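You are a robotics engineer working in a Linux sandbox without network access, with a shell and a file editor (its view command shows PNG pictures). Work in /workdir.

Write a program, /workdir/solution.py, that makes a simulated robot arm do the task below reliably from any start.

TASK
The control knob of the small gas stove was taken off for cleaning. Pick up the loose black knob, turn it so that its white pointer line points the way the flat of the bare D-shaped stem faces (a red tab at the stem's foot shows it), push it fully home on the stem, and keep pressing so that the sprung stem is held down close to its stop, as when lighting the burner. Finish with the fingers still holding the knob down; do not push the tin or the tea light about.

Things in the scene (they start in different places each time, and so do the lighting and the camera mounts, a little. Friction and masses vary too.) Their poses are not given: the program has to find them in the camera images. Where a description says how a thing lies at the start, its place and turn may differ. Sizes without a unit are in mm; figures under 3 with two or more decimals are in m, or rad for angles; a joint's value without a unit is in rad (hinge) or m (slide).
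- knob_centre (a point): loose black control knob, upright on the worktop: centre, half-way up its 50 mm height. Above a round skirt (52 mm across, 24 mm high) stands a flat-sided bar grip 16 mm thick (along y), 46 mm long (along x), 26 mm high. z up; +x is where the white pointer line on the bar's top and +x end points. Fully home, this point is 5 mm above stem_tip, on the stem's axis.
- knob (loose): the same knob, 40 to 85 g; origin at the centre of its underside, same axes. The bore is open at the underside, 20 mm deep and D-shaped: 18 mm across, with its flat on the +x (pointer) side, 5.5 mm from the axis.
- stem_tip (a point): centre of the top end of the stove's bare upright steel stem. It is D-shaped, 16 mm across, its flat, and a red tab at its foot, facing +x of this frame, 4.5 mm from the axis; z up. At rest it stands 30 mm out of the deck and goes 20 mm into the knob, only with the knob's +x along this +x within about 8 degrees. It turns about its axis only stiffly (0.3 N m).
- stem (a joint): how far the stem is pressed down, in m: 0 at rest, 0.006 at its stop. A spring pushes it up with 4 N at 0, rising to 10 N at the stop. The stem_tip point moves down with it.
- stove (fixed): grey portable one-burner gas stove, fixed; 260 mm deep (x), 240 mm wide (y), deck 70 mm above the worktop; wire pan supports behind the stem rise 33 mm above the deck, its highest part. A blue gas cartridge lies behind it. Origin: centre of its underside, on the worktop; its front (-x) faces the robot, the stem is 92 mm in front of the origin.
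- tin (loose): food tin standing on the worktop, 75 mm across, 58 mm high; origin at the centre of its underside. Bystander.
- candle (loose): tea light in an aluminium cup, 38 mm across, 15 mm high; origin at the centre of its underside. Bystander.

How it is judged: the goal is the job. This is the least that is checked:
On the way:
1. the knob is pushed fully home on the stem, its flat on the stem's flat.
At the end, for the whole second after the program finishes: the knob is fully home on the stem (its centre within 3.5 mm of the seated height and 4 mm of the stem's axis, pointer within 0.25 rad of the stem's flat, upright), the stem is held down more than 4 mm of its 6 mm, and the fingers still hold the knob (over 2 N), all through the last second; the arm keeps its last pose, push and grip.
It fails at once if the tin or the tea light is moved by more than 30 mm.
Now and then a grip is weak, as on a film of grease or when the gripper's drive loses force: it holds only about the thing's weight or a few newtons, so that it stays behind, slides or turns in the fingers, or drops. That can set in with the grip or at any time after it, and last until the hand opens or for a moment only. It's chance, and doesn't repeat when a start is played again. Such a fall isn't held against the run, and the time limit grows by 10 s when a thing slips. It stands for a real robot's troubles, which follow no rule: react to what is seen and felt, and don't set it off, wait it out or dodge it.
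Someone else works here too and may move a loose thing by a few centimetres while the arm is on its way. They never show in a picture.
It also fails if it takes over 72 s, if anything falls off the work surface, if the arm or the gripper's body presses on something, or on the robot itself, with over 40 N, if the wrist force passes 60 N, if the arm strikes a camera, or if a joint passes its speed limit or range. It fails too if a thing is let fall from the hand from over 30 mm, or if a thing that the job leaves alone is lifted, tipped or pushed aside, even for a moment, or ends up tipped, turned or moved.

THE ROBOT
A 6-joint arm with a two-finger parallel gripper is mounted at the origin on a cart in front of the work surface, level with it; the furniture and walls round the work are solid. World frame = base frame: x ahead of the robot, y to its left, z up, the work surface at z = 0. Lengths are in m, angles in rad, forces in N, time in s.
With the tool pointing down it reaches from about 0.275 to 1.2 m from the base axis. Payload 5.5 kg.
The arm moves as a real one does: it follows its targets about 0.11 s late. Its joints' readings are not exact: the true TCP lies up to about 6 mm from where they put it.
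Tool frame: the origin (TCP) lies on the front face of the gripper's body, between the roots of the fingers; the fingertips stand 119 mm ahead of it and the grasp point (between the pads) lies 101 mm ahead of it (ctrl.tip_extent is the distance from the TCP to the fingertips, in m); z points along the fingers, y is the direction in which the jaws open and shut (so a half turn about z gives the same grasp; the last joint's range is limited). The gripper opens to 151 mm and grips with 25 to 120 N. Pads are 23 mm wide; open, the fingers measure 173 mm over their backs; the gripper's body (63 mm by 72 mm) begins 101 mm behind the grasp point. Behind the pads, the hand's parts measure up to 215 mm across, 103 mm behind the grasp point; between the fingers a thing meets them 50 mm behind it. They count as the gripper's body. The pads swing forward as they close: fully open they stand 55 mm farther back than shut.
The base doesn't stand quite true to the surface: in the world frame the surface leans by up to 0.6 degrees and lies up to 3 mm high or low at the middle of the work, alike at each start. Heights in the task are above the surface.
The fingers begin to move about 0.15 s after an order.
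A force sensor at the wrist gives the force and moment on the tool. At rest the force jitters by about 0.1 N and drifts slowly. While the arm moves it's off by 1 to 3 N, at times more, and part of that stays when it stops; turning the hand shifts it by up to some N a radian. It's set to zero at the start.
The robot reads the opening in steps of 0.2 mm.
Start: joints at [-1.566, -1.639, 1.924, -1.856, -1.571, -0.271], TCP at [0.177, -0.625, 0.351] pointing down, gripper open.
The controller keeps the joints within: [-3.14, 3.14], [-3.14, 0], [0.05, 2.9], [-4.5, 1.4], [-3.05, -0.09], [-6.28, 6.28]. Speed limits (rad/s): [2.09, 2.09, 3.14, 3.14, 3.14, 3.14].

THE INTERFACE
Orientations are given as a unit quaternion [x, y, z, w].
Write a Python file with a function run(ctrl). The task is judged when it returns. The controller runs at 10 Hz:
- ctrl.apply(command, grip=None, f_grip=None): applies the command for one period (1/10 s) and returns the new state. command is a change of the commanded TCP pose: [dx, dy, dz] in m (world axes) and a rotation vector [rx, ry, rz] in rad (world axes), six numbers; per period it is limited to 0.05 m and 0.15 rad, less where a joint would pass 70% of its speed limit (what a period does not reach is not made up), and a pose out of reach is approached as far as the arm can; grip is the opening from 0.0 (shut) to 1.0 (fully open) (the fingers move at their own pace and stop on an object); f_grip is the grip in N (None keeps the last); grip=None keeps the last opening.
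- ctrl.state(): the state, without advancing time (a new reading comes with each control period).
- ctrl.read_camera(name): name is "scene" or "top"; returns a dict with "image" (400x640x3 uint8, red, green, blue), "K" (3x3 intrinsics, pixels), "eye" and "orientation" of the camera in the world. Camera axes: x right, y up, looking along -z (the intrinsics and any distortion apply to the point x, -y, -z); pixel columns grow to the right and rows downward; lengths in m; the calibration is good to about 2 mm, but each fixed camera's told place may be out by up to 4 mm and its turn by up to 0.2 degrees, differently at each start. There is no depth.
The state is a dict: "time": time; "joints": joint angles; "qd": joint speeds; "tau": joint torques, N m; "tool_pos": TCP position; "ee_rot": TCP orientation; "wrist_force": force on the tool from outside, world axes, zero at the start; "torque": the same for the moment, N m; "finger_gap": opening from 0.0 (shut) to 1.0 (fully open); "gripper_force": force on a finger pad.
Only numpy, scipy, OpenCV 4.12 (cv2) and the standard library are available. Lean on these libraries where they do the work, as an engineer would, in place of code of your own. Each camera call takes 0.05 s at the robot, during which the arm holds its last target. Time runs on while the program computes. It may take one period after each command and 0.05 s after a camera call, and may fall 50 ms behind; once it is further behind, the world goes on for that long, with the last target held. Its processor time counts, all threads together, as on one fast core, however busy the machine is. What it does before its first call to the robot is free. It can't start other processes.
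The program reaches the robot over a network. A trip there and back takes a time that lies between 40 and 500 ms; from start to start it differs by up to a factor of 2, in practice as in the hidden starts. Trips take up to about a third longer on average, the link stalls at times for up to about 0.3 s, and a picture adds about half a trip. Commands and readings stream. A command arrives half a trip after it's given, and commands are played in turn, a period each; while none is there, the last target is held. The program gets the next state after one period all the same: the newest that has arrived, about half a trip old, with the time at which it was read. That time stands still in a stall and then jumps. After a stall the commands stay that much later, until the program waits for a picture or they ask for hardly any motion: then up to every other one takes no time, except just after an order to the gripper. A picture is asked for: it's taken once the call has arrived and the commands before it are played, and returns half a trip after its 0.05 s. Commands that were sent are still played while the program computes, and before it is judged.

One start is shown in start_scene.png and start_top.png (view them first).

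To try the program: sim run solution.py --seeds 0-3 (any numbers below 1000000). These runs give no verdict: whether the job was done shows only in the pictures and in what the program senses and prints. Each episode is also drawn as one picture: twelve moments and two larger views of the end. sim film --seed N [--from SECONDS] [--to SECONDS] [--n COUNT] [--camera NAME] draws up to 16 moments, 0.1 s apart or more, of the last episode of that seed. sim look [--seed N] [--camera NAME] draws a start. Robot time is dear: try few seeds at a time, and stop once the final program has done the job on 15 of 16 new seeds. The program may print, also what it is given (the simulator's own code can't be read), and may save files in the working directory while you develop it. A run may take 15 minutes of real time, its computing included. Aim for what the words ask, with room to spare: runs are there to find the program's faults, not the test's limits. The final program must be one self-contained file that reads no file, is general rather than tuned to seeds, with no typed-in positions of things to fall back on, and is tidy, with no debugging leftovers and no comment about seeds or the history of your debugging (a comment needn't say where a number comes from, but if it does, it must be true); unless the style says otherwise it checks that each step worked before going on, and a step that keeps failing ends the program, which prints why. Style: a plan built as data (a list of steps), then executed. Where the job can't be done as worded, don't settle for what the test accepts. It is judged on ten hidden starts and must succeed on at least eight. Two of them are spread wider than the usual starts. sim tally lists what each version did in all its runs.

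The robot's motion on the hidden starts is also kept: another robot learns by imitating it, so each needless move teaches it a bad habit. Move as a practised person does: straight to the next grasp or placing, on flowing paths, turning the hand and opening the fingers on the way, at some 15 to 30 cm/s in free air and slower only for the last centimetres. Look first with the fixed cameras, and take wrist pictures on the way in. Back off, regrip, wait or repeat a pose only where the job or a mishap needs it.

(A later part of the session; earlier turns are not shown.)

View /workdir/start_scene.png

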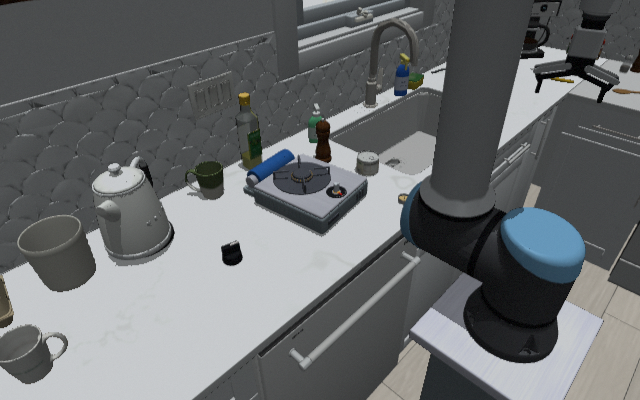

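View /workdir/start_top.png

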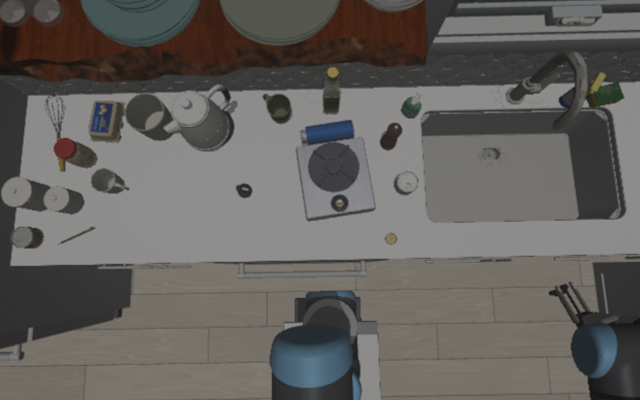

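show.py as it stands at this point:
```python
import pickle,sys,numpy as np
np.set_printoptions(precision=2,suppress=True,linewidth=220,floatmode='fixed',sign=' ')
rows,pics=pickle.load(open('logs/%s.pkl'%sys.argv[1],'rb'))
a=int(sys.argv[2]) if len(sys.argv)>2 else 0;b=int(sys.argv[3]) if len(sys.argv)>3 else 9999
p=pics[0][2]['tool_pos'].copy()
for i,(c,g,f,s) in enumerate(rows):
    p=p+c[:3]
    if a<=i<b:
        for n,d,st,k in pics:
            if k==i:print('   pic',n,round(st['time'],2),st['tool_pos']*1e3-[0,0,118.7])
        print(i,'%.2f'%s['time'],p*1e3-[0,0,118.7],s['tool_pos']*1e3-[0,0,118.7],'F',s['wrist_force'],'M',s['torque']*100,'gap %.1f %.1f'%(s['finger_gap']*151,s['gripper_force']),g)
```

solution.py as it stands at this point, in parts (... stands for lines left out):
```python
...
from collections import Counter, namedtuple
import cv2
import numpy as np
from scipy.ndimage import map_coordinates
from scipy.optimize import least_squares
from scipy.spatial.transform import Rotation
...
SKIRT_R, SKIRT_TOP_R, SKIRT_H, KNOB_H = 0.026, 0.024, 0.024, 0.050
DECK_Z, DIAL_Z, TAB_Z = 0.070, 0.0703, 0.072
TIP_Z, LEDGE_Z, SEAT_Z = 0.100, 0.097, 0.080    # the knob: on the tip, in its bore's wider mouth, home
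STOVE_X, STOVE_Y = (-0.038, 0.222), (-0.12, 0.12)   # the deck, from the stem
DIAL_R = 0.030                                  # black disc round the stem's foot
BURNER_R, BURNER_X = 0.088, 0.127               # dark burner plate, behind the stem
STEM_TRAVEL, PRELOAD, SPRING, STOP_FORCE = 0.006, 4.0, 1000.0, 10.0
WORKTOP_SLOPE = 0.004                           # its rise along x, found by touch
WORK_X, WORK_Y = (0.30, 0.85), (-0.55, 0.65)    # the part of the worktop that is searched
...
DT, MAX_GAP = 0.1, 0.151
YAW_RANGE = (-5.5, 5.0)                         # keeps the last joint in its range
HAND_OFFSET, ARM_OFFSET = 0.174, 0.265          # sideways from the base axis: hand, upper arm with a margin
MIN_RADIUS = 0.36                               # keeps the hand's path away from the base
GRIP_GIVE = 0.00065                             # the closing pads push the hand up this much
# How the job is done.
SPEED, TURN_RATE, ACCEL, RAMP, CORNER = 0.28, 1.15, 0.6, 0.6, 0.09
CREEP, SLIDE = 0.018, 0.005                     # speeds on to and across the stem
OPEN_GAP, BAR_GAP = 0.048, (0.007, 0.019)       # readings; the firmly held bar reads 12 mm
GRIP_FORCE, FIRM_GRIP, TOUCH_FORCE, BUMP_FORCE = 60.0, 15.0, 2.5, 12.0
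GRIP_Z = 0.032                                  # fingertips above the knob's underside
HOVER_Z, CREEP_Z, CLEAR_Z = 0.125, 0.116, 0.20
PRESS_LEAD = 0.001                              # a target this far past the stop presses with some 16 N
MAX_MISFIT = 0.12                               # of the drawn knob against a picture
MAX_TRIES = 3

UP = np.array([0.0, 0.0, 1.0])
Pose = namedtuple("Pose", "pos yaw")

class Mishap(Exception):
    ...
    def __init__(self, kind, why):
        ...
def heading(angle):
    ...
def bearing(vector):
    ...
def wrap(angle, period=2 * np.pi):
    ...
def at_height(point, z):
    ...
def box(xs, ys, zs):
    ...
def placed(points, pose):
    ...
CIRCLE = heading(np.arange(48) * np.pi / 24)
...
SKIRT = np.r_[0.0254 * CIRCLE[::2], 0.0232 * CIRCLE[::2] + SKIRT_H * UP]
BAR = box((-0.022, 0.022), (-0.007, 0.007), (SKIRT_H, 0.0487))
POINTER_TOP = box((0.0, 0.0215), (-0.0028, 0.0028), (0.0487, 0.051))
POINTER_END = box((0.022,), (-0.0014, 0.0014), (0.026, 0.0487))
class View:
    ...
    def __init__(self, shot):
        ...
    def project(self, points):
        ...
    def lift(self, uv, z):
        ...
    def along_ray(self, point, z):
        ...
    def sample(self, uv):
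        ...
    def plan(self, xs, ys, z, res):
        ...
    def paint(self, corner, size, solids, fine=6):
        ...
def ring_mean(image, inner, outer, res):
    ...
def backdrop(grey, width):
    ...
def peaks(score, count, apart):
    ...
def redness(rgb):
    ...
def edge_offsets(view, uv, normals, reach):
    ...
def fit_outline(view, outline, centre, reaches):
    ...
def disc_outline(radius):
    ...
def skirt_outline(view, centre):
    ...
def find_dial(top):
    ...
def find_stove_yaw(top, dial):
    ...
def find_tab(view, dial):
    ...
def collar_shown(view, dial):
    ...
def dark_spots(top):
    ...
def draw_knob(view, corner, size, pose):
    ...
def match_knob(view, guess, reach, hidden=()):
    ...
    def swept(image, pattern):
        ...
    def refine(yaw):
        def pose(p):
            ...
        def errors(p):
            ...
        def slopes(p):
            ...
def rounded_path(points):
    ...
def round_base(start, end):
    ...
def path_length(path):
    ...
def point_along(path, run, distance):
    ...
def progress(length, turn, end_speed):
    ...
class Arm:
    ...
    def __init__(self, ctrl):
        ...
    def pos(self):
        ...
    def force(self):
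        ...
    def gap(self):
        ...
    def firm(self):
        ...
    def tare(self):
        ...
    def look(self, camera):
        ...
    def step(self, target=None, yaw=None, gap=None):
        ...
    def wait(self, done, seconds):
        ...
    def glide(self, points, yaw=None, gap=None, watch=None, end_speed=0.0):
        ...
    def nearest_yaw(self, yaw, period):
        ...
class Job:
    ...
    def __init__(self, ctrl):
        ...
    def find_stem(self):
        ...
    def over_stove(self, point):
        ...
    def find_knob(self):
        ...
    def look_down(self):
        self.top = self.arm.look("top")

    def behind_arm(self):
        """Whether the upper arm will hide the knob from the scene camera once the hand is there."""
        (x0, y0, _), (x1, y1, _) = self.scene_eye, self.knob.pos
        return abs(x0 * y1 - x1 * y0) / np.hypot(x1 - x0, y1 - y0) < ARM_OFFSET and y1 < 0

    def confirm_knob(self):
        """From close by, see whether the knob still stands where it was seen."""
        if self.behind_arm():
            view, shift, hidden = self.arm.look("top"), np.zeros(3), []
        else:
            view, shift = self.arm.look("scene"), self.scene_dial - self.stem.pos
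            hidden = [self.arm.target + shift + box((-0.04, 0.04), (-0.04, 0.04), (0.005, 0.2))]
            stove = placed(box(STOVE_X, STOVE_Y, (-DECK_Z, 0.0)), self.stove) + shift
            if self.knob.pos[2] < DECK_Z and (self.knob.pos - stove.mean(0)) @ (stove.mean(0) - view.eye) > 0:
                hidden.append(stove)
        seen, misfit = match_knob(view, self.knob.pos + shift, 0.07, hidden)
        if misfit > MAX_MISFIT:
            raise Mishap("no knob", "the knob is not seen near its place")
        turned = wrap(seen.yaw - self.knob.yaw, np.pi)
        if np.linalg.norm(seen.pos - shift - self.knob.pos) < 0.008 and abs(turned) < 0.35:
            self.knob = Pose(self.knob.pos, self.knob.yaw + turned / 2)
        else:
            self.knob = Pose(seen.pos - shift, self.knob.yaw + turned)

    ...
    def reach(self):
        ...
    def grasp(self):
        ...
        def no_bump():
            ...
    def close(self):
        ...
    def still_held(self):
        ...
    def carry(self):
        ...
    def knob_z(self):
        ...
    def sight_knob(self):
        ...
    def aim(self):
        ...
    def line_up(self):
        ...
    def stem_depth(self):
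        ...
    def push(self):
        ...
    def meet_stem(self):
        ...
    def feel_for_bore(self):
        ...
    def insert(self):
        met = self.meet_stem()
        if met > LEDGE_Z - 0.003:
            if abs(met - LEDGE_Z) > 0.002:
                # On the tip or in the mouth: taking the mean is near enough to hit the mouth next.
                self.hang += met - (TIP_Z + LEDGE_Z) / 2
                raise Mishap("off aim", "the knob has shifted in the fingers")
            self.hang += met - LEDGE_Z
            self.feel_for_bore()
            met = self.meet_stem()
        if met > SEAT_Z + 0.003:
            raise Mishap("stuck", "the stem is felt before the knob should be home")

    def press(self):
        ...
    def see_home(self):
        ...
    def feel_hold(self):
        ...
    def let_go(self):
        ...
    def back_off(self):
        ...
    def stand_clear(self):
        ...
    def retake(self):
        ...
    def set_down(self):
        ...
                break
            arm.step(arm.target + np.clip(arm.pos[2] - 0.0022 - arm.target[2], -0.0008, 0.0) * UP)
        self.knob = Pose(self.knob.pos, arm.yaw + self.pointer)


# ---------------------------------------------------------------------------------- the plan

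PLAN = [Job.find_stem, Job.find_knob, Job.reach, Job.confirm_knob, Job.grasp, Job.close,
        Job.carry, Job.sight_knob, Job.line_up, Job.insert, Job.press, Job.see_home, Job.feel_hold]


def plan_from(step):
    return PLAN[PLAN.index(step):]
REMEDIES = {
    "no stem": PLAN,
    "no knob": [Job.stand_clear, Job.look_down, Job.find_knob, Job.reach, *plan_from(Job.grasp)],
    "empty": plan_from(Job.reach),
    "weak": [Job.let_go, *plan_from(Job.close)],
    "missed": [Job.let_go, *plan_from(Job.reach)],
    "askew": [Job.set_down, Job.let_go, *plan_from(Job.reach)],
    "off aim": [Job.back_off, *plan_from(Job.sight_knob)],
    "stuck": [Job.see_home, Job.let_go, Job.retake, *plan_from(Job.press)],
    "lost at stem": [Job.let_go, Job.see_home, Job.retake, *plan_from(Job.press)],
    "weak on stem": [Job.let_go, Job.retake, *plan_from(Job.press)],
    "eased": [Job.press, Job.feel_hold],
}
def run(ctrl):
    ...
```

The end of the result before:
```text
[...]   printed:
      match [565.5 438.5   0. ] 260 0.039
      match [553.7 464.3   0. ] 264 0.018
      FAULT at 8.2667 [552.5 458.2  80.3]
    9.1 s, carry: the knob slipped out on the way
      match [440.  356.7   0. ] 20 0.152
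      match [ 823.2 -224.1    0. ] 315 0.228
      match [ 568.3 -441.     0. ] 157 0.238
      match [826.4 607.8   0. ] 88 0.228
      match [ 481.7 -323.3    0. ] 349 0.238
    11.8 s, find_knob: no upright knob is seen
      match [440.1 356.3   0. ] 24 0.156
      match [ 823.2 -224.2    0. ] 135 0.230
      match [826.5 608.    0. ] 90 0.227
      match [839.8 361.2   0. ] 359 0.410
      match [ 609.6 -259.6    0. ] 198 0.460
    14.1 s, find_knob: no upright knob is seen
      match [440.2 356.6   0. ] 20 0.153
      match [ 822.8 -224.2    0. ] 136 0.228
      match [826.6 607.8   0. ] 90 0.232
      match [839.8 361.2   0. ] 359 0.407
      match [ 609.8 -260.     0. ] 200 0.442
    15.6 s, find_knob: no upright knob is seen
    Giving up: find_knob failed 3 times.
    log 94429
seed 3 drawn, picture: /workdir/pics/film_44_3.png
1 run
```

```bash
cd /workdir; sim film --seed 3 --from 8.4 --to 9.9 --n 16 --camera scene; python3 - <<'E'
import pickle,numpy as np,cv2
from solution import View
o=[]
def add(k,i,P):
    d=pickle.load(open('logs/%s.pkl'%k,'rb'))[1][i][1];v=View(d);x,y=np.round(v.project(np.array(P))).astype(int)
    o.append(cv2.resize(d['image'][y-30:y+30,x-30:x+30,::-1],None,fx=8,fy=8,interpolation=0))
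add('94429',3,[.44,.356,.025]);cv2.imwrite('z.png',o[0])
E
```

View /workdir/pics/part_2_3.png

```text
picture: /workdir/pics/part_2_3.png
```

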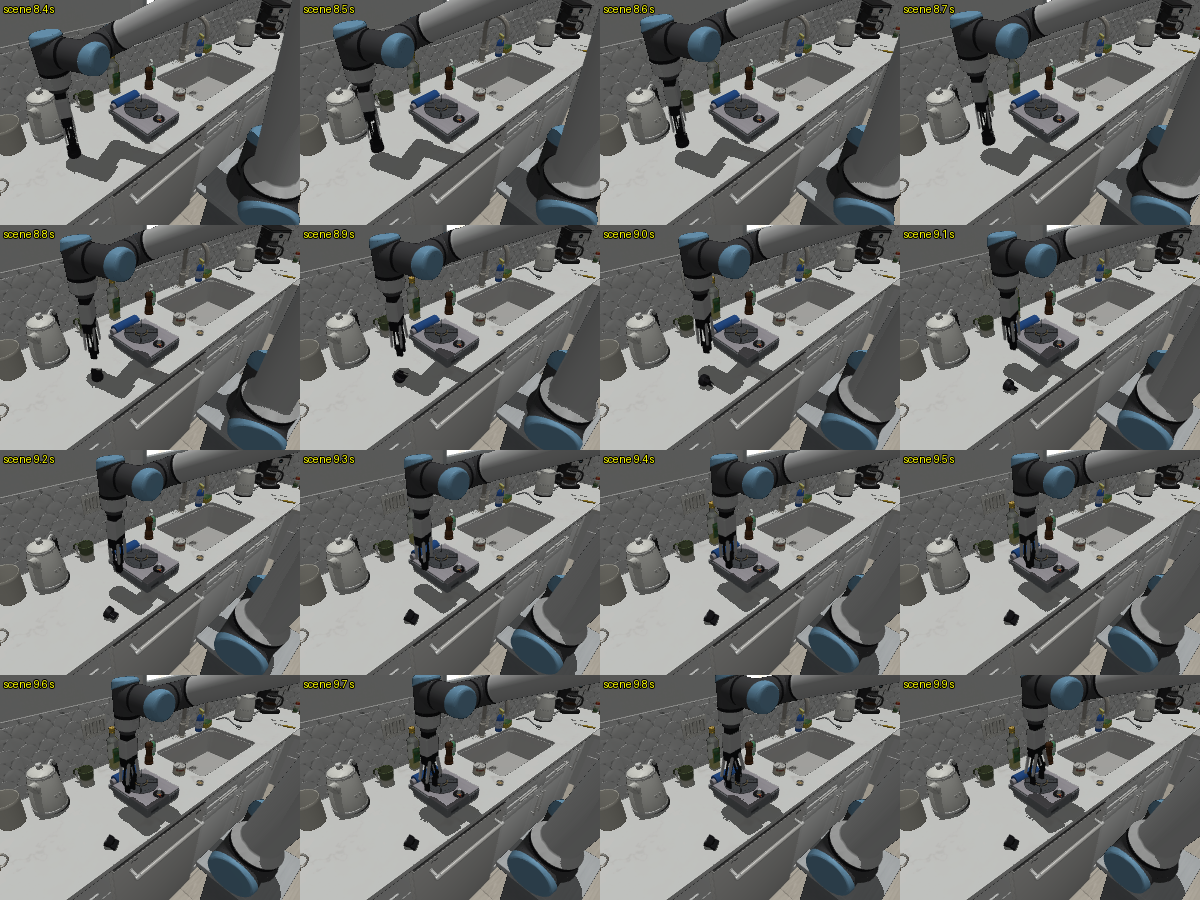

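```bash
cd /workdir; python3 - <<'E'
s=open('solution.py').read()
def rep(a,b):
    global s
    assert s.count(a)==1,a
    s=s.replace(a,b)
rep("if abs(met - LEDGE_Z) > 0.002:","if met > LEDGE_Z + 0.002:")
rep("PRESS_LEAD = 0.001                              # a target this far past the stop presses with some 16 N","PRESS_LEAD = 0.0009                             # a target this far past the stop presses with some 15 N")
open('solution.py','w').write(s)
E
(cat solution.py spy.py; echo "FAULTS=['nk']"; cat fault2.py; cat <<'E'
def nk(s):
    if once('nk'): raise Mishap('no knob','injected')
wrapstep('confirm_knob',post=nk)
E
cat logwrap.py) > dev.py; sim run dev.py --seeds 126; python3 show.py $(ls -t logs | head -1 | cut -c1-5) | tail -48 | cut -c1-100;  sed -n '/^# ---.*motion/,$p' solution.py
```

```text
seed 126: ran (18.01 s, 0.07 s of it while the program computed)
  peaks (forces smoothed over 0.04 s; joint_speed as a share of its limit): {'wrist_N': 18.07, 'joint_speed': 0.25}; upsets: ['knob was moved 18 mm at 3.2 s']
  printed:
      match [ 692.6 -146.8    0. ] 114 0.038
      match [ 694.7 -125.4    0. ] 118 0.035
      FAULT nk
    4.0 s, confirm_knob: injected
      match [ 694.4 -129.2    0. ] 115 0.038
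      outline [-2.5  1.9  0. ] 1.00
      met 79.4 at 16.0 s aim-stem [-0.5  1.1] knob-stem [ 185.2 -235.4]
    The knob is home and held down with 17.8 N.
    log 58611
seed 126 drawn, picture: /workdir/pics/film_45_126.png
1 run
103 11.54 [612.64 -25.32 156.91] [671.55 -99.72 143.31] F [ 1.43 -2.79  2.89] M [-14.60 -10.94  -0.9
104 11.64 [595.39  -3.40 156.91] [655.92 -79.78 153.20] F [ 0.66  0.43  3.90] M [-5.92 -4.48  1.85] 
105 11.74 [ 578.15   18.52  156.91] [638.93 -58.20 156.54] F [ 1.90  1.82 -1.14] M [ 0.82 -1.40 -0.3
106 11.84 [ 560.90   40.44  156.91] [621.58 -36.25 157.01] F [ 1.20  0.83  0.94] M [ 0.38 -0.93  0.8
107 11.94 [ 543.95   61.99  156.91] [604.29 -14.30 157.01] F [ 0.69  0.72 -1.16] M [-0.43 -1.14 -0.0
108 12.03 [ 529.22   80.70  156.91] [ 588.48    5.81  157.00] F [-0.71  0.57 -1.88] M [ 0.22 -0.27  
109 12.14 [ 518.37   94.50  156.91] [ 569.80   29.56  156.99] F [-0.21  0.34 -0.43] M [ 2.08  0.00 -
110 12.24 [ 511.98  102.62  156.91] [ 552.75   51.23  156.97] F [ 0.14  2.00 -0.13] M [10.01  5.90 -
111 12.33 [ 509.45  105.83  156.91] [ 538.25   69.58  156.94] F [ 0.23  1.28 -1.27] M [ 14.90  12.07
112 12.44 [ 509.16  106.20  156.91] [ 524.35   87.16  156.99] F [ 0.83  1.47 -1.40] M [ 25.59  17.16
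113 12.54 [ 509.16  106.20  156.91] [ 515.61   98.05  156.89] F [-1.19  1.80 -0.58] M [ 24.26  17.09
114 12.64 [ 509.16  106.20  156.91] [ 511.02  103.81  156.88] F [-0.22  1.58 -0.66] M [18.45 10.76 -
   pic scene 12.9 [ 509.12  106.22  156.85]
115 12.98 [ 509.03  106.46  156.77] [ 509.11  106.22  156.85] F [ 0.10 -0.03 -0.81] M [ 2.39 -2.42  
116 13.09 [ 508.77  107.00  154.78] [ 509.11  106.24  156.83] F [ 0.20 -0.01 -0.70] M [ 0.60 -0.67 -
117 13.20 [ 508.67  107.22  152.00] [ 509.03  106.46  156.54] F [ 0.19  0.55 -0.46] M [-0.95 -2.49  
118 13.29 [ 508.64  107.28  149.54] [ 508.86  106.85  155.14] F [ 0.14 -0.42 -0.93] M [ 3.05 -1.48  
119 13.38 [ 508.63  107.29  147.91] [ 508.69  107.12  152.93] F [ 0.66  0.63 -0.81] M [ 2.40  0.26 -
120 13.50 [ 508.63  107.29  146.11] [ 508.60  107.26  150.16] F [ 0.18  0.35 -1.05] M [ 2.63 -1.16  
121 13.60 [ 508.63  107.29  144.31] [ 508.58  107.30  148.27] F [ 0.26  0.43 -0.47] M [ 1.59 -1.12  
122 13.70 [ 508.63  107.29  142.51] [ 508.59  107.30  146.50] F [-0.01  0.32 -0.57] M [ 1.57 -0.28 -
123 13.78 [ 508.63  107.29  140.81] [ 508.59  107.30  145.01] F [ 0.27  0.12 -0.46] M [ 2.37 -1.16  
124 13.86 [ 508.63  107.29  139.31] [ 508.59  107.30  143.66] F [ 0.34  0.49 -0.89] M [ 1.62 -1.04 -
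125 13.98 [ 508.63  107.29  137.96] [ 508.59  107.30  141.47] F [-0.02  0.67 -0.10] M [ 1.40 -0.72  
126 14.10 [ 508.63  107.29  136.16] [ 508.58  107.30  139.67] F [-0.38  0.09 -1.33] M [ 2.05  0.44  
127 14.20 [ 508.63  107.29  134.36] [ 508.59  107.30  138.32] F [-0.06  0.08 -0.77] M [ 0.52 -0.85  
128 14.30 [ 508.63  107.29  132.62] [ 508.60  107.30  136.70] F [-0.10 -0.20 -0.92] M [ 0.10 -1.28 -
129 14.39 [ 508.63  107.29  131.00] [ 508.59  107.30  135.06] F [ 0.44  0.04 -0.74] M [ 2.85 -1.66 -
130 14.50 [ 508.63  107.29  129.36] [ 508.59  107.30  133.16] F [-0.00  0.06 -0.64] M [ 2.28  0.20 -
131 14.60 [ 508.63  107.29  127.56] [ 508.58  107.30  131.49] F [-0.17  0.06 -0.33] M [ 1.02 -0.07  
132 14.68 [ 508.63  107.29  125.79] [ 508.59  107.30  130.13] F [-0.02  0.40 -0.58] M [ 1.31  0.78 -
133 14.80 [ 508.63  107.29  124.43] [ 508.65  107.28  128.16] F [ 1.00 -0.40 -0.37] M [-18.45 -25.12
134 14.90 [ 508.63  107.29  122.63] [ 508.67  107.25  126.43] F [ 1.44 -0.30 -0.80] M [-27.77 -30.05
135 15.00 [ 508.63  107.29  120.83] [ 508.69  107.24  124.92] F [ 0.88 -0.33 -0.80] M [-31.70 -33.70
136 15.10 [ 508.63  107.29  119.22] [ 508.71  107.23  123.27] F [ 1.10 -0.42 -0.71] M [-35.42 -37.71
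137 15.20 [ 508.63  107.29  117.57] [ 508.72  107.23  121.51] F [ 0.75 -0.77 -0.42] M [-37.41 -41.29
138 15.30 [ 508.63  107.29  115.81] [ 508.73  107.22  119.84] F [ 0.61 -0.72  0.15] M [-39.26 -44.99
139 15.38 [ 508.63  107.29  114.14] [ 508.73  107.22  118.47] F [ 0.98 -1.05 -0.43] M [-42.15 -45.61
140 15.49 [ 508.63  107.29  112.78] [ 508.75  107.21  116.64] F [ 0.16 -0.59 -0.17] M [-43.03 -47.95
141 15.60 [ 508.63  107.29  110.98] [ 508.75  107.21  114.82] F [ 1.40 -0.98 -0.11] M [-45.26 -52.47
142 15.69 [ 508.63  107.29  109.18] [ 508.76  107.20  113.45] F [ 1.28 -1.04 -0.10] M [-47.11 -51.74
143 15.80 [ 508.63  107.29  107.75] [ 508.83  107.19  111.76] F [ 0.16 -0.74  3.53] M [-44.00  -0.99
144 15.90 [ 508.63  107.29  106.14] [ 508.89  107.19  110.13] F [-0.43 -0.37  5.47] M [-38.37  20.04
145 16.00 [ 508.63  107.29  106.06] [ 508.93  107.19  108.66] F [-1.33 -0.71  6.07] M [-33.07  44.14
146 16.09 [ 508.63  107.29  105.07] [ 508.97  107.19  107.35] F [-1.64 -0.64  7.38] M [-31.29  57.04
147 16.20 [ 508.63  107.29  104.80] [ 509.00  107.19  106.65] F [-1.40 -0.54  8.42] M [-27.92  67.54
148 16.29 [ 508.63  107.29  104.80] [ 509.04  107.19  106.05] F [-2.69 -0.28 12.26] M [-25.61 102.13
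149 16.39 [ 508.63  107.29  104.80] [ 509.29  107.17  105.94] F [-4.40  0.02 17.24] M [ -7.11 173.84
# ------------------------------------------------------------------------------------ motion

def rounded_path(points):
    """A densely sampled line through the points, with its corners rounded."""
    t = np.linspace(0, 1, 30)[:, None]
    path = [points[0]]
    for i in range(1, len(points) - 1):
        ends = []
        for j in (i - 1, i + 1):
            leg = points[j] - points[i]
            most = 1.0 if j in (0, len(points) - 1) else 0.5
            ends.append(points[i] + leg * min(most, CORNER / max(np.linalg.norm(leg), 1e-9)))
        path.extend((1 - t) ** 2 * ends[0] + 2 * t * (1 - t) * points[i] + t ** 2 * ends[1])
    return np.array(path + [points[-1]])


def round_base(start, end):
    """A waypoint, if the straight line would pass too near the base."""
    line = np.linspace(start, end, 21)
    radii = np.linalg.norm(line[:, :2], axis=1)
    i = np.argmin(radii)
    if radii[i] > MIN_RADIUS or i in (0, len(line) - 1):
        return []
    return [at_height(line[i] * (MIN_RADIUS + 0.02) / radii[i], line[i, 2])]


def path_length(path):
    return np.r_[0, np.cumsum(np.linalg.norm(np.diff(path, axis=0), axis=1))]


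def point_along(path, run, distance):
    return np.array([np.interp(distance, run, axis) for axis in path.T])


def progress(length, turn, end_speed):
    """The share of a move that is done after each period: ease in, cruise, ease out."""
    cruise = max(length / SPEED, abs(turn) / TURN_RATE)
    ramp = np.clip(np.sqrt(length / ACCEL) + 0.1, min(cruise, RAMP), RAMP)
    periods = int(np.ceil((max(cruise, ramp) + ramp) / DT))
    t = (np.arange(periods) + 0.5) * DT
    rise = np.sin(np.pi / 2 * np.minimum(t / ramp, 1)) ** 2
    floor = min(end_speed * DT * np.sum(rise * rise[::-1]) / max(length, 1e-6), 1)
    speed = rise * (floor + (1 - floor) * rise[::-1])
    return np.cumsum(speed) / speed.sum()


class Arm:
    """The hand, pointing down.  Positions are those of the shut fingertips."""

    def __init__(self, ctrl):
        self.ctrl, self.state = ctrl, ctrl.state()
        self.target, self.yaw = self.pos, bearing(Rotation.from_quat(self.state["ee_rot"]).apply([1, 0, 0]))
        self.tare()

    @property
    def pos(self):
        return self.state["tool_pos"] - self.ctrl.tip_extent * UP

    @property
    def force(self):
        return self.state["wrist_force"] - self.zero

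    @property
    def gap(self):
        return self.state["finger_gap"] * MAX_GAP

    @property
    def firm(self):
        return self.state["gripper_force"] > FIRM_GRIP

    def tare(self):
        self.zero = np.array(self.state["wrist_force"])

    def look(self, camera):
        shot = self.ctrl.read_camera(camera)
        self.state = self.ctrl.state()
        return View(shot)

    def step(self, target=None, yaw=None, gap=None):
        target = self.target if target is None else target
        yaw = self.yaw if yaw is None else yaw
        self.state = self.ctrl.apply(np.r_[target - self.target, 0, 0, yaw - self.yaw],
                                     grip=None if gap is None else gap / MAX_GAP, f_grip=GRIP_FORCE)
        self.target, self.yaw = target, yaw

    def wait(self, done, seconds):
        for _ in range(round(seconds / DT)):
            if done():
                return True
            self.step()
        return done()

    def glide(self, points, yaw=None, gap=None, watch=None, end_speed=0.0):
        """One flowing move by way of the points, turning and setting the fingers meanwhile."""
        path = rounded_path([self.target, *points])
        run = path_length(path)
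        first, turn = self.yaw, 0.0 if yaw is None else yaw - self.yaw
        for share in progress(run[-1], turn, end_speed):
            self.step(point_along(path, run, share * run[-1]), first + share * turn, gap)
            gap = None
            if watch:
                watch()

    def nearest_yaw(self, yaw, period):
        options = self.yaw + wrap(yaw - self.yaw, period) + period * np.array([0, -1, 1])
        return next(option for option in options if YAW_RANGE[0] < option < YAW_RANGE[1])


# --------------------------------------------------------------------------------- the steps

class Job:
    """What is known so far, and the steps that use and add to it."""

    def __init__(self, ctrl):
        self.arm = Arm(ctrl)
        self.top = None             # the latest picture from above
        self.stem = None            # foot of the stem, and the way its flat faces
        self.stove = None           # the same point, and the way the stove stands
        self.scene_dial = None      # the same point as the scene camera has it
        self.scene_eye = None
        self.bare_collar = None     # how much of its collar the bare stem shows
        self.knob = None            # where the knob stands, or stood, and the way it points
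        self.pointer = None         # the held knob's yaw less the hand's
        self.hang = None            # how far the held knob's underside is below the fingertips
        self.sight = None           # picture of the held knob, its place in it, the hand's place
        self.over_stem = None       # where the hand last had the knob on the stem's axis

    # Looking.

    def find_stem(self):
        scene, self.top = self.arm.look("scene"), self.arm.look("top")
        dial, top_share = fit_outline(self.top, disc_outline(DIAL_R), find_dial(self.top), (2.5, 2))
        self.scene_dial, share = fit_outline(scene, disc_outline(DIAL_R), dial, (7, 4, 2, 2))
        top_flat, top_red = find_tab(self.top, dial)
        flat, red = find_tab(scene, self.scene_dial)
        if min(top_share, share) < 0.5 or min(top_red, red) == 0 or abs(wrap(flat - top_flat)) > 0.25:
            raise Mishap("no stem", "the stem and its red tab are not seen clearly")
        self.stem = Pose(dial, top_flat + wrap(flat - top_flat) / 2)
        self.stove = Pose(dial, find_stove_yaw(self.top, dial))
        self.scene_eye, self.bare_collar = scene.eye, collar_shown(scene, self.scene_dial)

    def over_stove(self, point):
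        x, y, _ = Rotation.from_euler("z", -self.stove.yaw).apply(point - self.stove.pos)
        return STOVE_X[0] < x < STOVE_X[1] and STOVE_Y[0] < y < STOVE_Y[1]

    def find_knob(self):
        found = []
        for uv in dark_spots(self.top):
            on_deck = self.top.lift(uv, DECK_Z + SKIRT_H)
            if not self.over_stove(on_deck):
                guess = at_height(self.top.lift(uv, SKIRT_H), 0.0)
            elif np.linalg.norm((on_deck - self.stem.pos)[:2]) > SKIRT_R:
                guess = at_height(on_deck, DECK_Z)
            else:
                continue
            found.append(match_knob(self.top, guess, 0.012))
            if found[-1][1] < 0.08:
                break
        self.knob, misfit = min(found, key=lambda match: match[1], default=(None, np.inf))
        if misfit > MAX_MISFIT:
            raise Mishap("no knob", "no upright knob is seen")

    def look_down(self):
        self.top = self.arm.look("top")

    def behind_arm(self):
        """Whether the upper arm will hide the knob from the scene camera once the hand is there."""
        (x0, y0, _), (x1, y1, _) = self.scene_eye, self.knob.pos
        return abs(x0 * y1 - x1 * y0) / np.hypot(x1 - x0, y1 - y0) < ARM_OFFSET and y1 < 0

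    def confirm_knob(self):
        """From close by, see whether the knob still stands where it was seen."""
        if self.behind_arm():
            view, shift, hidden = self.arm.look("top"), np.zeros(3), []
        else:
            view, shift = self.arm.look("scene"), self.scene_dial - self.stem.pos
            hidden = [self.arm.target + shift + box((-0.04, 0.04), (-0.04, 0.04), (0.005, 0.2))]
            stove = placed(box(STOVE_X, STOVE_Y, (-DECK_Z, 0.0)), self.stove) + shift
            if self.knob.pos[2] < DECK_Z and (self.knob.pos - stove.mean(0)) @ (stove.mean(0) - view.eye) > 0:
                hidden.append(stove)
        seen, misfit = match_knob(view, self.knob.pos + shift, 0.07, hidden)
        if misfit > MAX_MISFIT:
            raise Mishap("no knob", "the knob is not seen near its place")
        turned = wrap(seen.yaw - self.knob.yaw, np.pi)
        if np.linalg.norm(seen.pos - shift - self.knob.pos) < 0.008 and abs(turned) < 0.35:
            self.knob = Pose(self.knob.pos, self.knob.yaw + turned / 2)
        else:
            self.knob = Pose(seen.pos - shift, self.knob.yaw + turned)

    # Fetching the knob.

    def reach(self):
        """Go to just above the knob, stopping a little short if the top camera has to see it."""
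        arm, knob = self.arm, self.knob.pos
        hover = at_height(knob, max(HOVER_Z, knob[2] + KNOB_H + 0.06))
        if self.behind_arm():
            hover += 0.08 * heading(bearing(knob) - np.arccos(-HAND_OFFSET / np.hypot(*knob[:2])))
        if np.linalg.norm((hover - arm.target)[:2]) < 0.1:
            via = [at_height(arm.target, hover[2])]
        else:
            above = at_height(hover, max(hover[2], min(arm.target[2], CLEAR_Z) - 0.02))
            via = [*round_base(arm.target, above), above]
        arm.glide([*via, hover], arm.nearest_yaw(self.knob.yaw, np.pi), OPEN_GAP)

    def grasp(self):
        arm = self.arm
        arm.tare()

        def no_bump():
            if arm.force[2] > BUMP_FORCE:
                raise Mishap("empty", "the fingers met something on the way down")

        yaw = arm.nearest_yaw(self.knob.yaw, np.pi)
        if abs(yaw - arm.yaw) > 0.5:
            arm.glide([at_height(self.knob.pos, arm.target[2])], yaw)
        arm.glide([at_height(self.knob.pos, arm.target[2] - 0.01), self.knob.pos + GRIP_Z * UP], yaw, watch=no_bump)
        self.pointer = np.pi * np.round((self.knob.yaw - arm.yaw) / np.pi)
        self.hang = GRIP_Z + GRIP_GIVE + WORKTOP_SLOPE * (self.stem.pos[0] - self.knob.pos[0])

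    def close(self):
        arm = self.arm
        arm.step(gap=0.0)
        arm.wait(lambda: arm.firm and arm.gap < BAR_GAP[1], 1.2)
        if not BAR_GAP[0] < arm.gap < BAR_GAP[1]:
            raise Mishap("missed", "the fingers did not close on the bar")
        if not arm.firm:
            raise Mishap("weak", "the grip is weak")

    def still_held(self):
        if self.arm.gap > BAR_GAP[0]:
            return
        if np.linalg.norm((self.arm.pos - self.knob.pos)[:2]) < 0.03:
            raise Mishap("empty", "the knob stayed behind")
        if self.over_stem is not None and np.linalg.norm((self.arm.pos - self.over_stem)[:2]) < 0.03:
            raise Mishap("lost at stem", "the knob slipped out over the stem")
        raise Mishap("no knob", "the knob slipped out on the way")

    def carry(self):
        arm, self.over_stem = self.arm, None
        z = HOVER_Z + self.hang
        arm.glide([at_height(arm.target, z), at_height(self.stem.pos, z)],
                  arm.nearest_yaw(self.stem.yaw - self.pointer, 2 * np.pi), watch=self.still_held)

    # Putting it on.

    @property
    def knob_z(self):
        return self.arm.pos[2] - self.hang

    def sight_knob(self):
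        """Measure the held knob against the stem."""
        arm = self.arm
        arm.step()
        arm.step()
        scene = arm.look("scene")
        self.still_held()
        arm.tare()
        guess = at_height(self.scene_dial + arm.target - self.stem.pos, HOVER_Z)
        outline = skirt_outline(scene, guess)
        # Start the fit where the outline has most dark inside it and light outside.
        shifts = box(np.arange(-0.03, 0.031, 0.003), np.arange(-0.03, 0.031, 0.003), (0.0,))
        inner, outer = (np.log(scene.sample(scene.project(guess + shifts[:, None] + outline[0] * k)) + 10)
                        for k in (0.85, 1.15))
        start = guess + shifts[np.argmax(np.minimum(outer - inner, 0.3).mean(1) - inner.std(1))]
        centre, share = fit_outline(scene, outline, start, (3, 2, 2))
        if share < 0.45:
            raise Mishap("askew", "the held knob is not seen upright above the stem")
        self.sight = scene, centre, arm.target

    def aim(self):
        """Where the hand must be for the bore to lie on the stem's axis."""
        scene, centre, hand = self.sight
        return hand + self.scene_dial - scene.along_ray(centre, hand[2] - self.hang)

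    def line_up(self):
        aim = self.over_stem = self.aim()
        self.arm.glide([at_height(aim, self.arm.target[2]), at_height(aim, CREEP_Z + self.hang)],
                       watch=self.still_held, end_speed=CREEP)

    def stem_depth(self):
        return np.clip((self.arm.force[2] - PRELOAD) / SPRING, 0, STEM_TRAVEL)

    def push(self):
        """One period downward, never further past the last reading than the spring can give."""
        arm = self.arm
        reached = min(arm.pos[2], CREEP_Z + self.hang)
        limit = reached - 0.8 * (STEM_TRAVEL - self.stem_depth()) - PRESS_LEAD
        step = np.clip(limit - arm.target[2], -CREEP * DT, 0.0)
        arm.step(arm.target + step * UP)
        self.still_held()
        if self.knob_z < SEAT_Z - STEM_TRAVEL - 0.022:
            raise Mishap("askew", "the stem is not felt under the knob")

    def meet_stem(self):
        """Go down until the spring is felt; returns the knob's height where that began."""
        felt = 0
        for _ in range(80):
            self.push()
            felt = felt + 1 if self.arm.force[2] > PRELOAD + 0.5 else 0
            if felt == 2:
                return self.knob_z + self.stem_depth()
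        raise Mishap("askew", "the knob does not go down")

    def feel_for_bore(self):
        """Slide over the sprung stem, to the aim and in a spiral round it, until it jumps in."""
        arm = self.arm
        angle = np.arange(0, 4.5 * np.pi, 0.05)
        spiral = at_height(self.aim(), LEDGE_Z - 0.002 + self.hang) + (0.00025 * angle)[:, None] * heading(angle)
        path = np.r_[[arm.target], spiral]
        run = path_length(path)
        for s in np.arange(0, run[-1], SLIDE * DT):
            arm.step(point_along(path, run, s))
            self.still_held()
            if arm.force[2] < TOUCH_FORCE:
                self.over_stem = at_height(arm.pos, arm.target[2])
                arm.step(self.over_stem)
                return
            if np.linalg.norm(arm.force[:2]) > 2 * BUMP_FORCE:
                break
        raise Mishap("off aim", "the bore does not find the stem")

    def insert(self):
        met = self.meet_stem()
        if met > LEDGE_Z - 0.003:
            if met > LEDGE_Z + 0.002:
                # On the tip or in the mouth: taking the mean is near enough to hit the mouth next.
                self.hang += met - (TIP_Z + LEDGE_Z) / 2
                raise Mishap("off aim", "the knob has shifted in the fingers")
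            self.hang += met - LEDGE_Z
            self.feel_for_bore()
            met = self.meet_stem()
        if met > SEAT_Z + 0.003:
            raise Mishap("stuck", "the stem is felt before the knob should be home")

    def press(self):
        """Press until the stem is felt at its stop, and stays there."""
        steady = 0
        for _ in range(60):
            self.push()
            steady = steady + 1 if self.arm.force[2] > STOP_FORCE + 1.5 else 0
            if steady == 2:
                return
        raise Mishap("askew", "the stem does not reach its stop")

    def see_home(self):
        if collar_shown(self.arm.look("scene"), self.scene_dial) > 0.1 * self.bare_collar:
            held = BAR_GAP[0] < self.arm.gap < BAR_GAP[1]
            raise Mishap("askew" if held else "no knob", "the stem's foot still shows, so the knob is not home")

    def feel_hold(self):
        arm = self.arm
        self.still_held()
        if not arm.firm:
            raise Mishap("weak on stem", "the grip has gone weak")
        if arm.force[2] < STOP_FORCE:
            raise Mishap("eased", "the push has eased")

    # Remedies.

    def let_go(self):
        self.arm.step(gap=OPEN_GAP)
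        self.arm.wait(lambda: self.arm.gap > 0.6 * OPEN_GAP, 1.5)

    def back_off(self):
        self.arm.glide([at_height(self.arm.target, HOVER_Z + self.hang)], watch=self.still_held)

    def stand_clear(self):
        """Swing the arm out from under the top camera."""
        arm = self.arm
        aside = min(bearing(point) for point in (arm.target, self.stem.pos, self.knob.pos)) - 0.6
        arm.glide([at_height(arm.target, CLEAR_Z), at_height(0.55 * heading(max(aside, -1.3)), CLEAR_Z)], gap=OPEN_GAP)

    def retake(self):
        """With open fingers, grip the knob afresh where it sits on the stem."""
        self.arm.glide([at_height(self.over_stem, self.arm.target[2]), at_height(self.over_stem, SEAT_Z + GRIP_Z)])
        self.hang = GRIP_Z
        try:
            self.close()
        except Mishap as mishap:
            raise Mishap("lost at stem", str(mishap)) from None

    def set_down(self):
        """Stand the knob where it was taken from, to be gripped afresh."""
        arm = self.arm
        z = HOVER_Z + self.hang
        arm.glide([at_height(arm.target, z), at_height(self.knob.pos, z), self.knob.pos + (self.hang + 0.018) * UP],
                  watch=self.still_held)
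        arm.wait(lambda: np.linalg.norm(arm.pos - arm.target) < 0.0005, 1.0)
        arm.tare()
        for _ in range(80):
            if arm.force[2] > TOUCH_FORCE:
                break
            arm.step(arm.target + np.clip(arm.pos[2] - 0.0022 - arm.target[2], -0.0008, 0.0) * UP)
        self.knob = Pose(self.knob.pos, arm.yaw + self.pointer)


# ---------------------------------------------------------------------------------- the plan

PLAN = [Job.find_stem, Job.find_knob, Job.reach, Job.confirm_knob, Job.grasp, Job.close,
        Job.carry, Job.sight_knob, Job.line_up, Job.insert, Job.press, Job.see_home, Job.feel_hold]


def plan_from(step):
    return PLAN[PLAN.index(step):]


# The steps that replace the rest of the plan after each kind of mishap.
REMEDIES = {
    "no stem": PLAN,
    "no knob": [Job.stand_clear, Job.look_down, Job.find_knob, Job.reach, *plan_from(Job.grasp)],
    "empty": plan_from(Job.reach),
    "weak": [Job.let_go, *plan_from(Job.close)],
    "missed": [Job.let_go, *plan_from(Job.reach)],
    "askew": [Job.set_down, Job.let_go, *plan_from(Job.reach)],
    "off aim": [Job.back_off, *plan_from(Job.sight_knob)],
    "stuck": [Job.see_home, Job.let_go, Job.retake, *plan_from(Job.press)],
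    "lost at stem": [Job.let_go, Job.see_home, Job.retake, *plan_from(Job.press)],
    "weak on stem": [Job.let_go, Job.retake, *plan_from(Job.press)],
    "eased": [Job.press, Job.feel_hold],
}


def run(ctrl):
    cv2.setNumThreads(1)
    job, steps, failures = Job(ctrl), list(PLAN), Counter()
    while steps:
        step = steps.pop(0)
        try:
            step(job)
        except Mishap as mishap:
            failures[step] += 1
            print(f"{job.arm.state['time']:.1f} s, {step.__name__}: {mishap}")
            if failures[step] >= MAX_TRIES:
                print(f"Giving up: {step.__name__} failed {MAX_TRIES} times.")
                return
            steps = list(REMEDIES[mishap.kind])
    print(f"The knob is home and held down with {job.arm.force[2]:.1f} N.")
```

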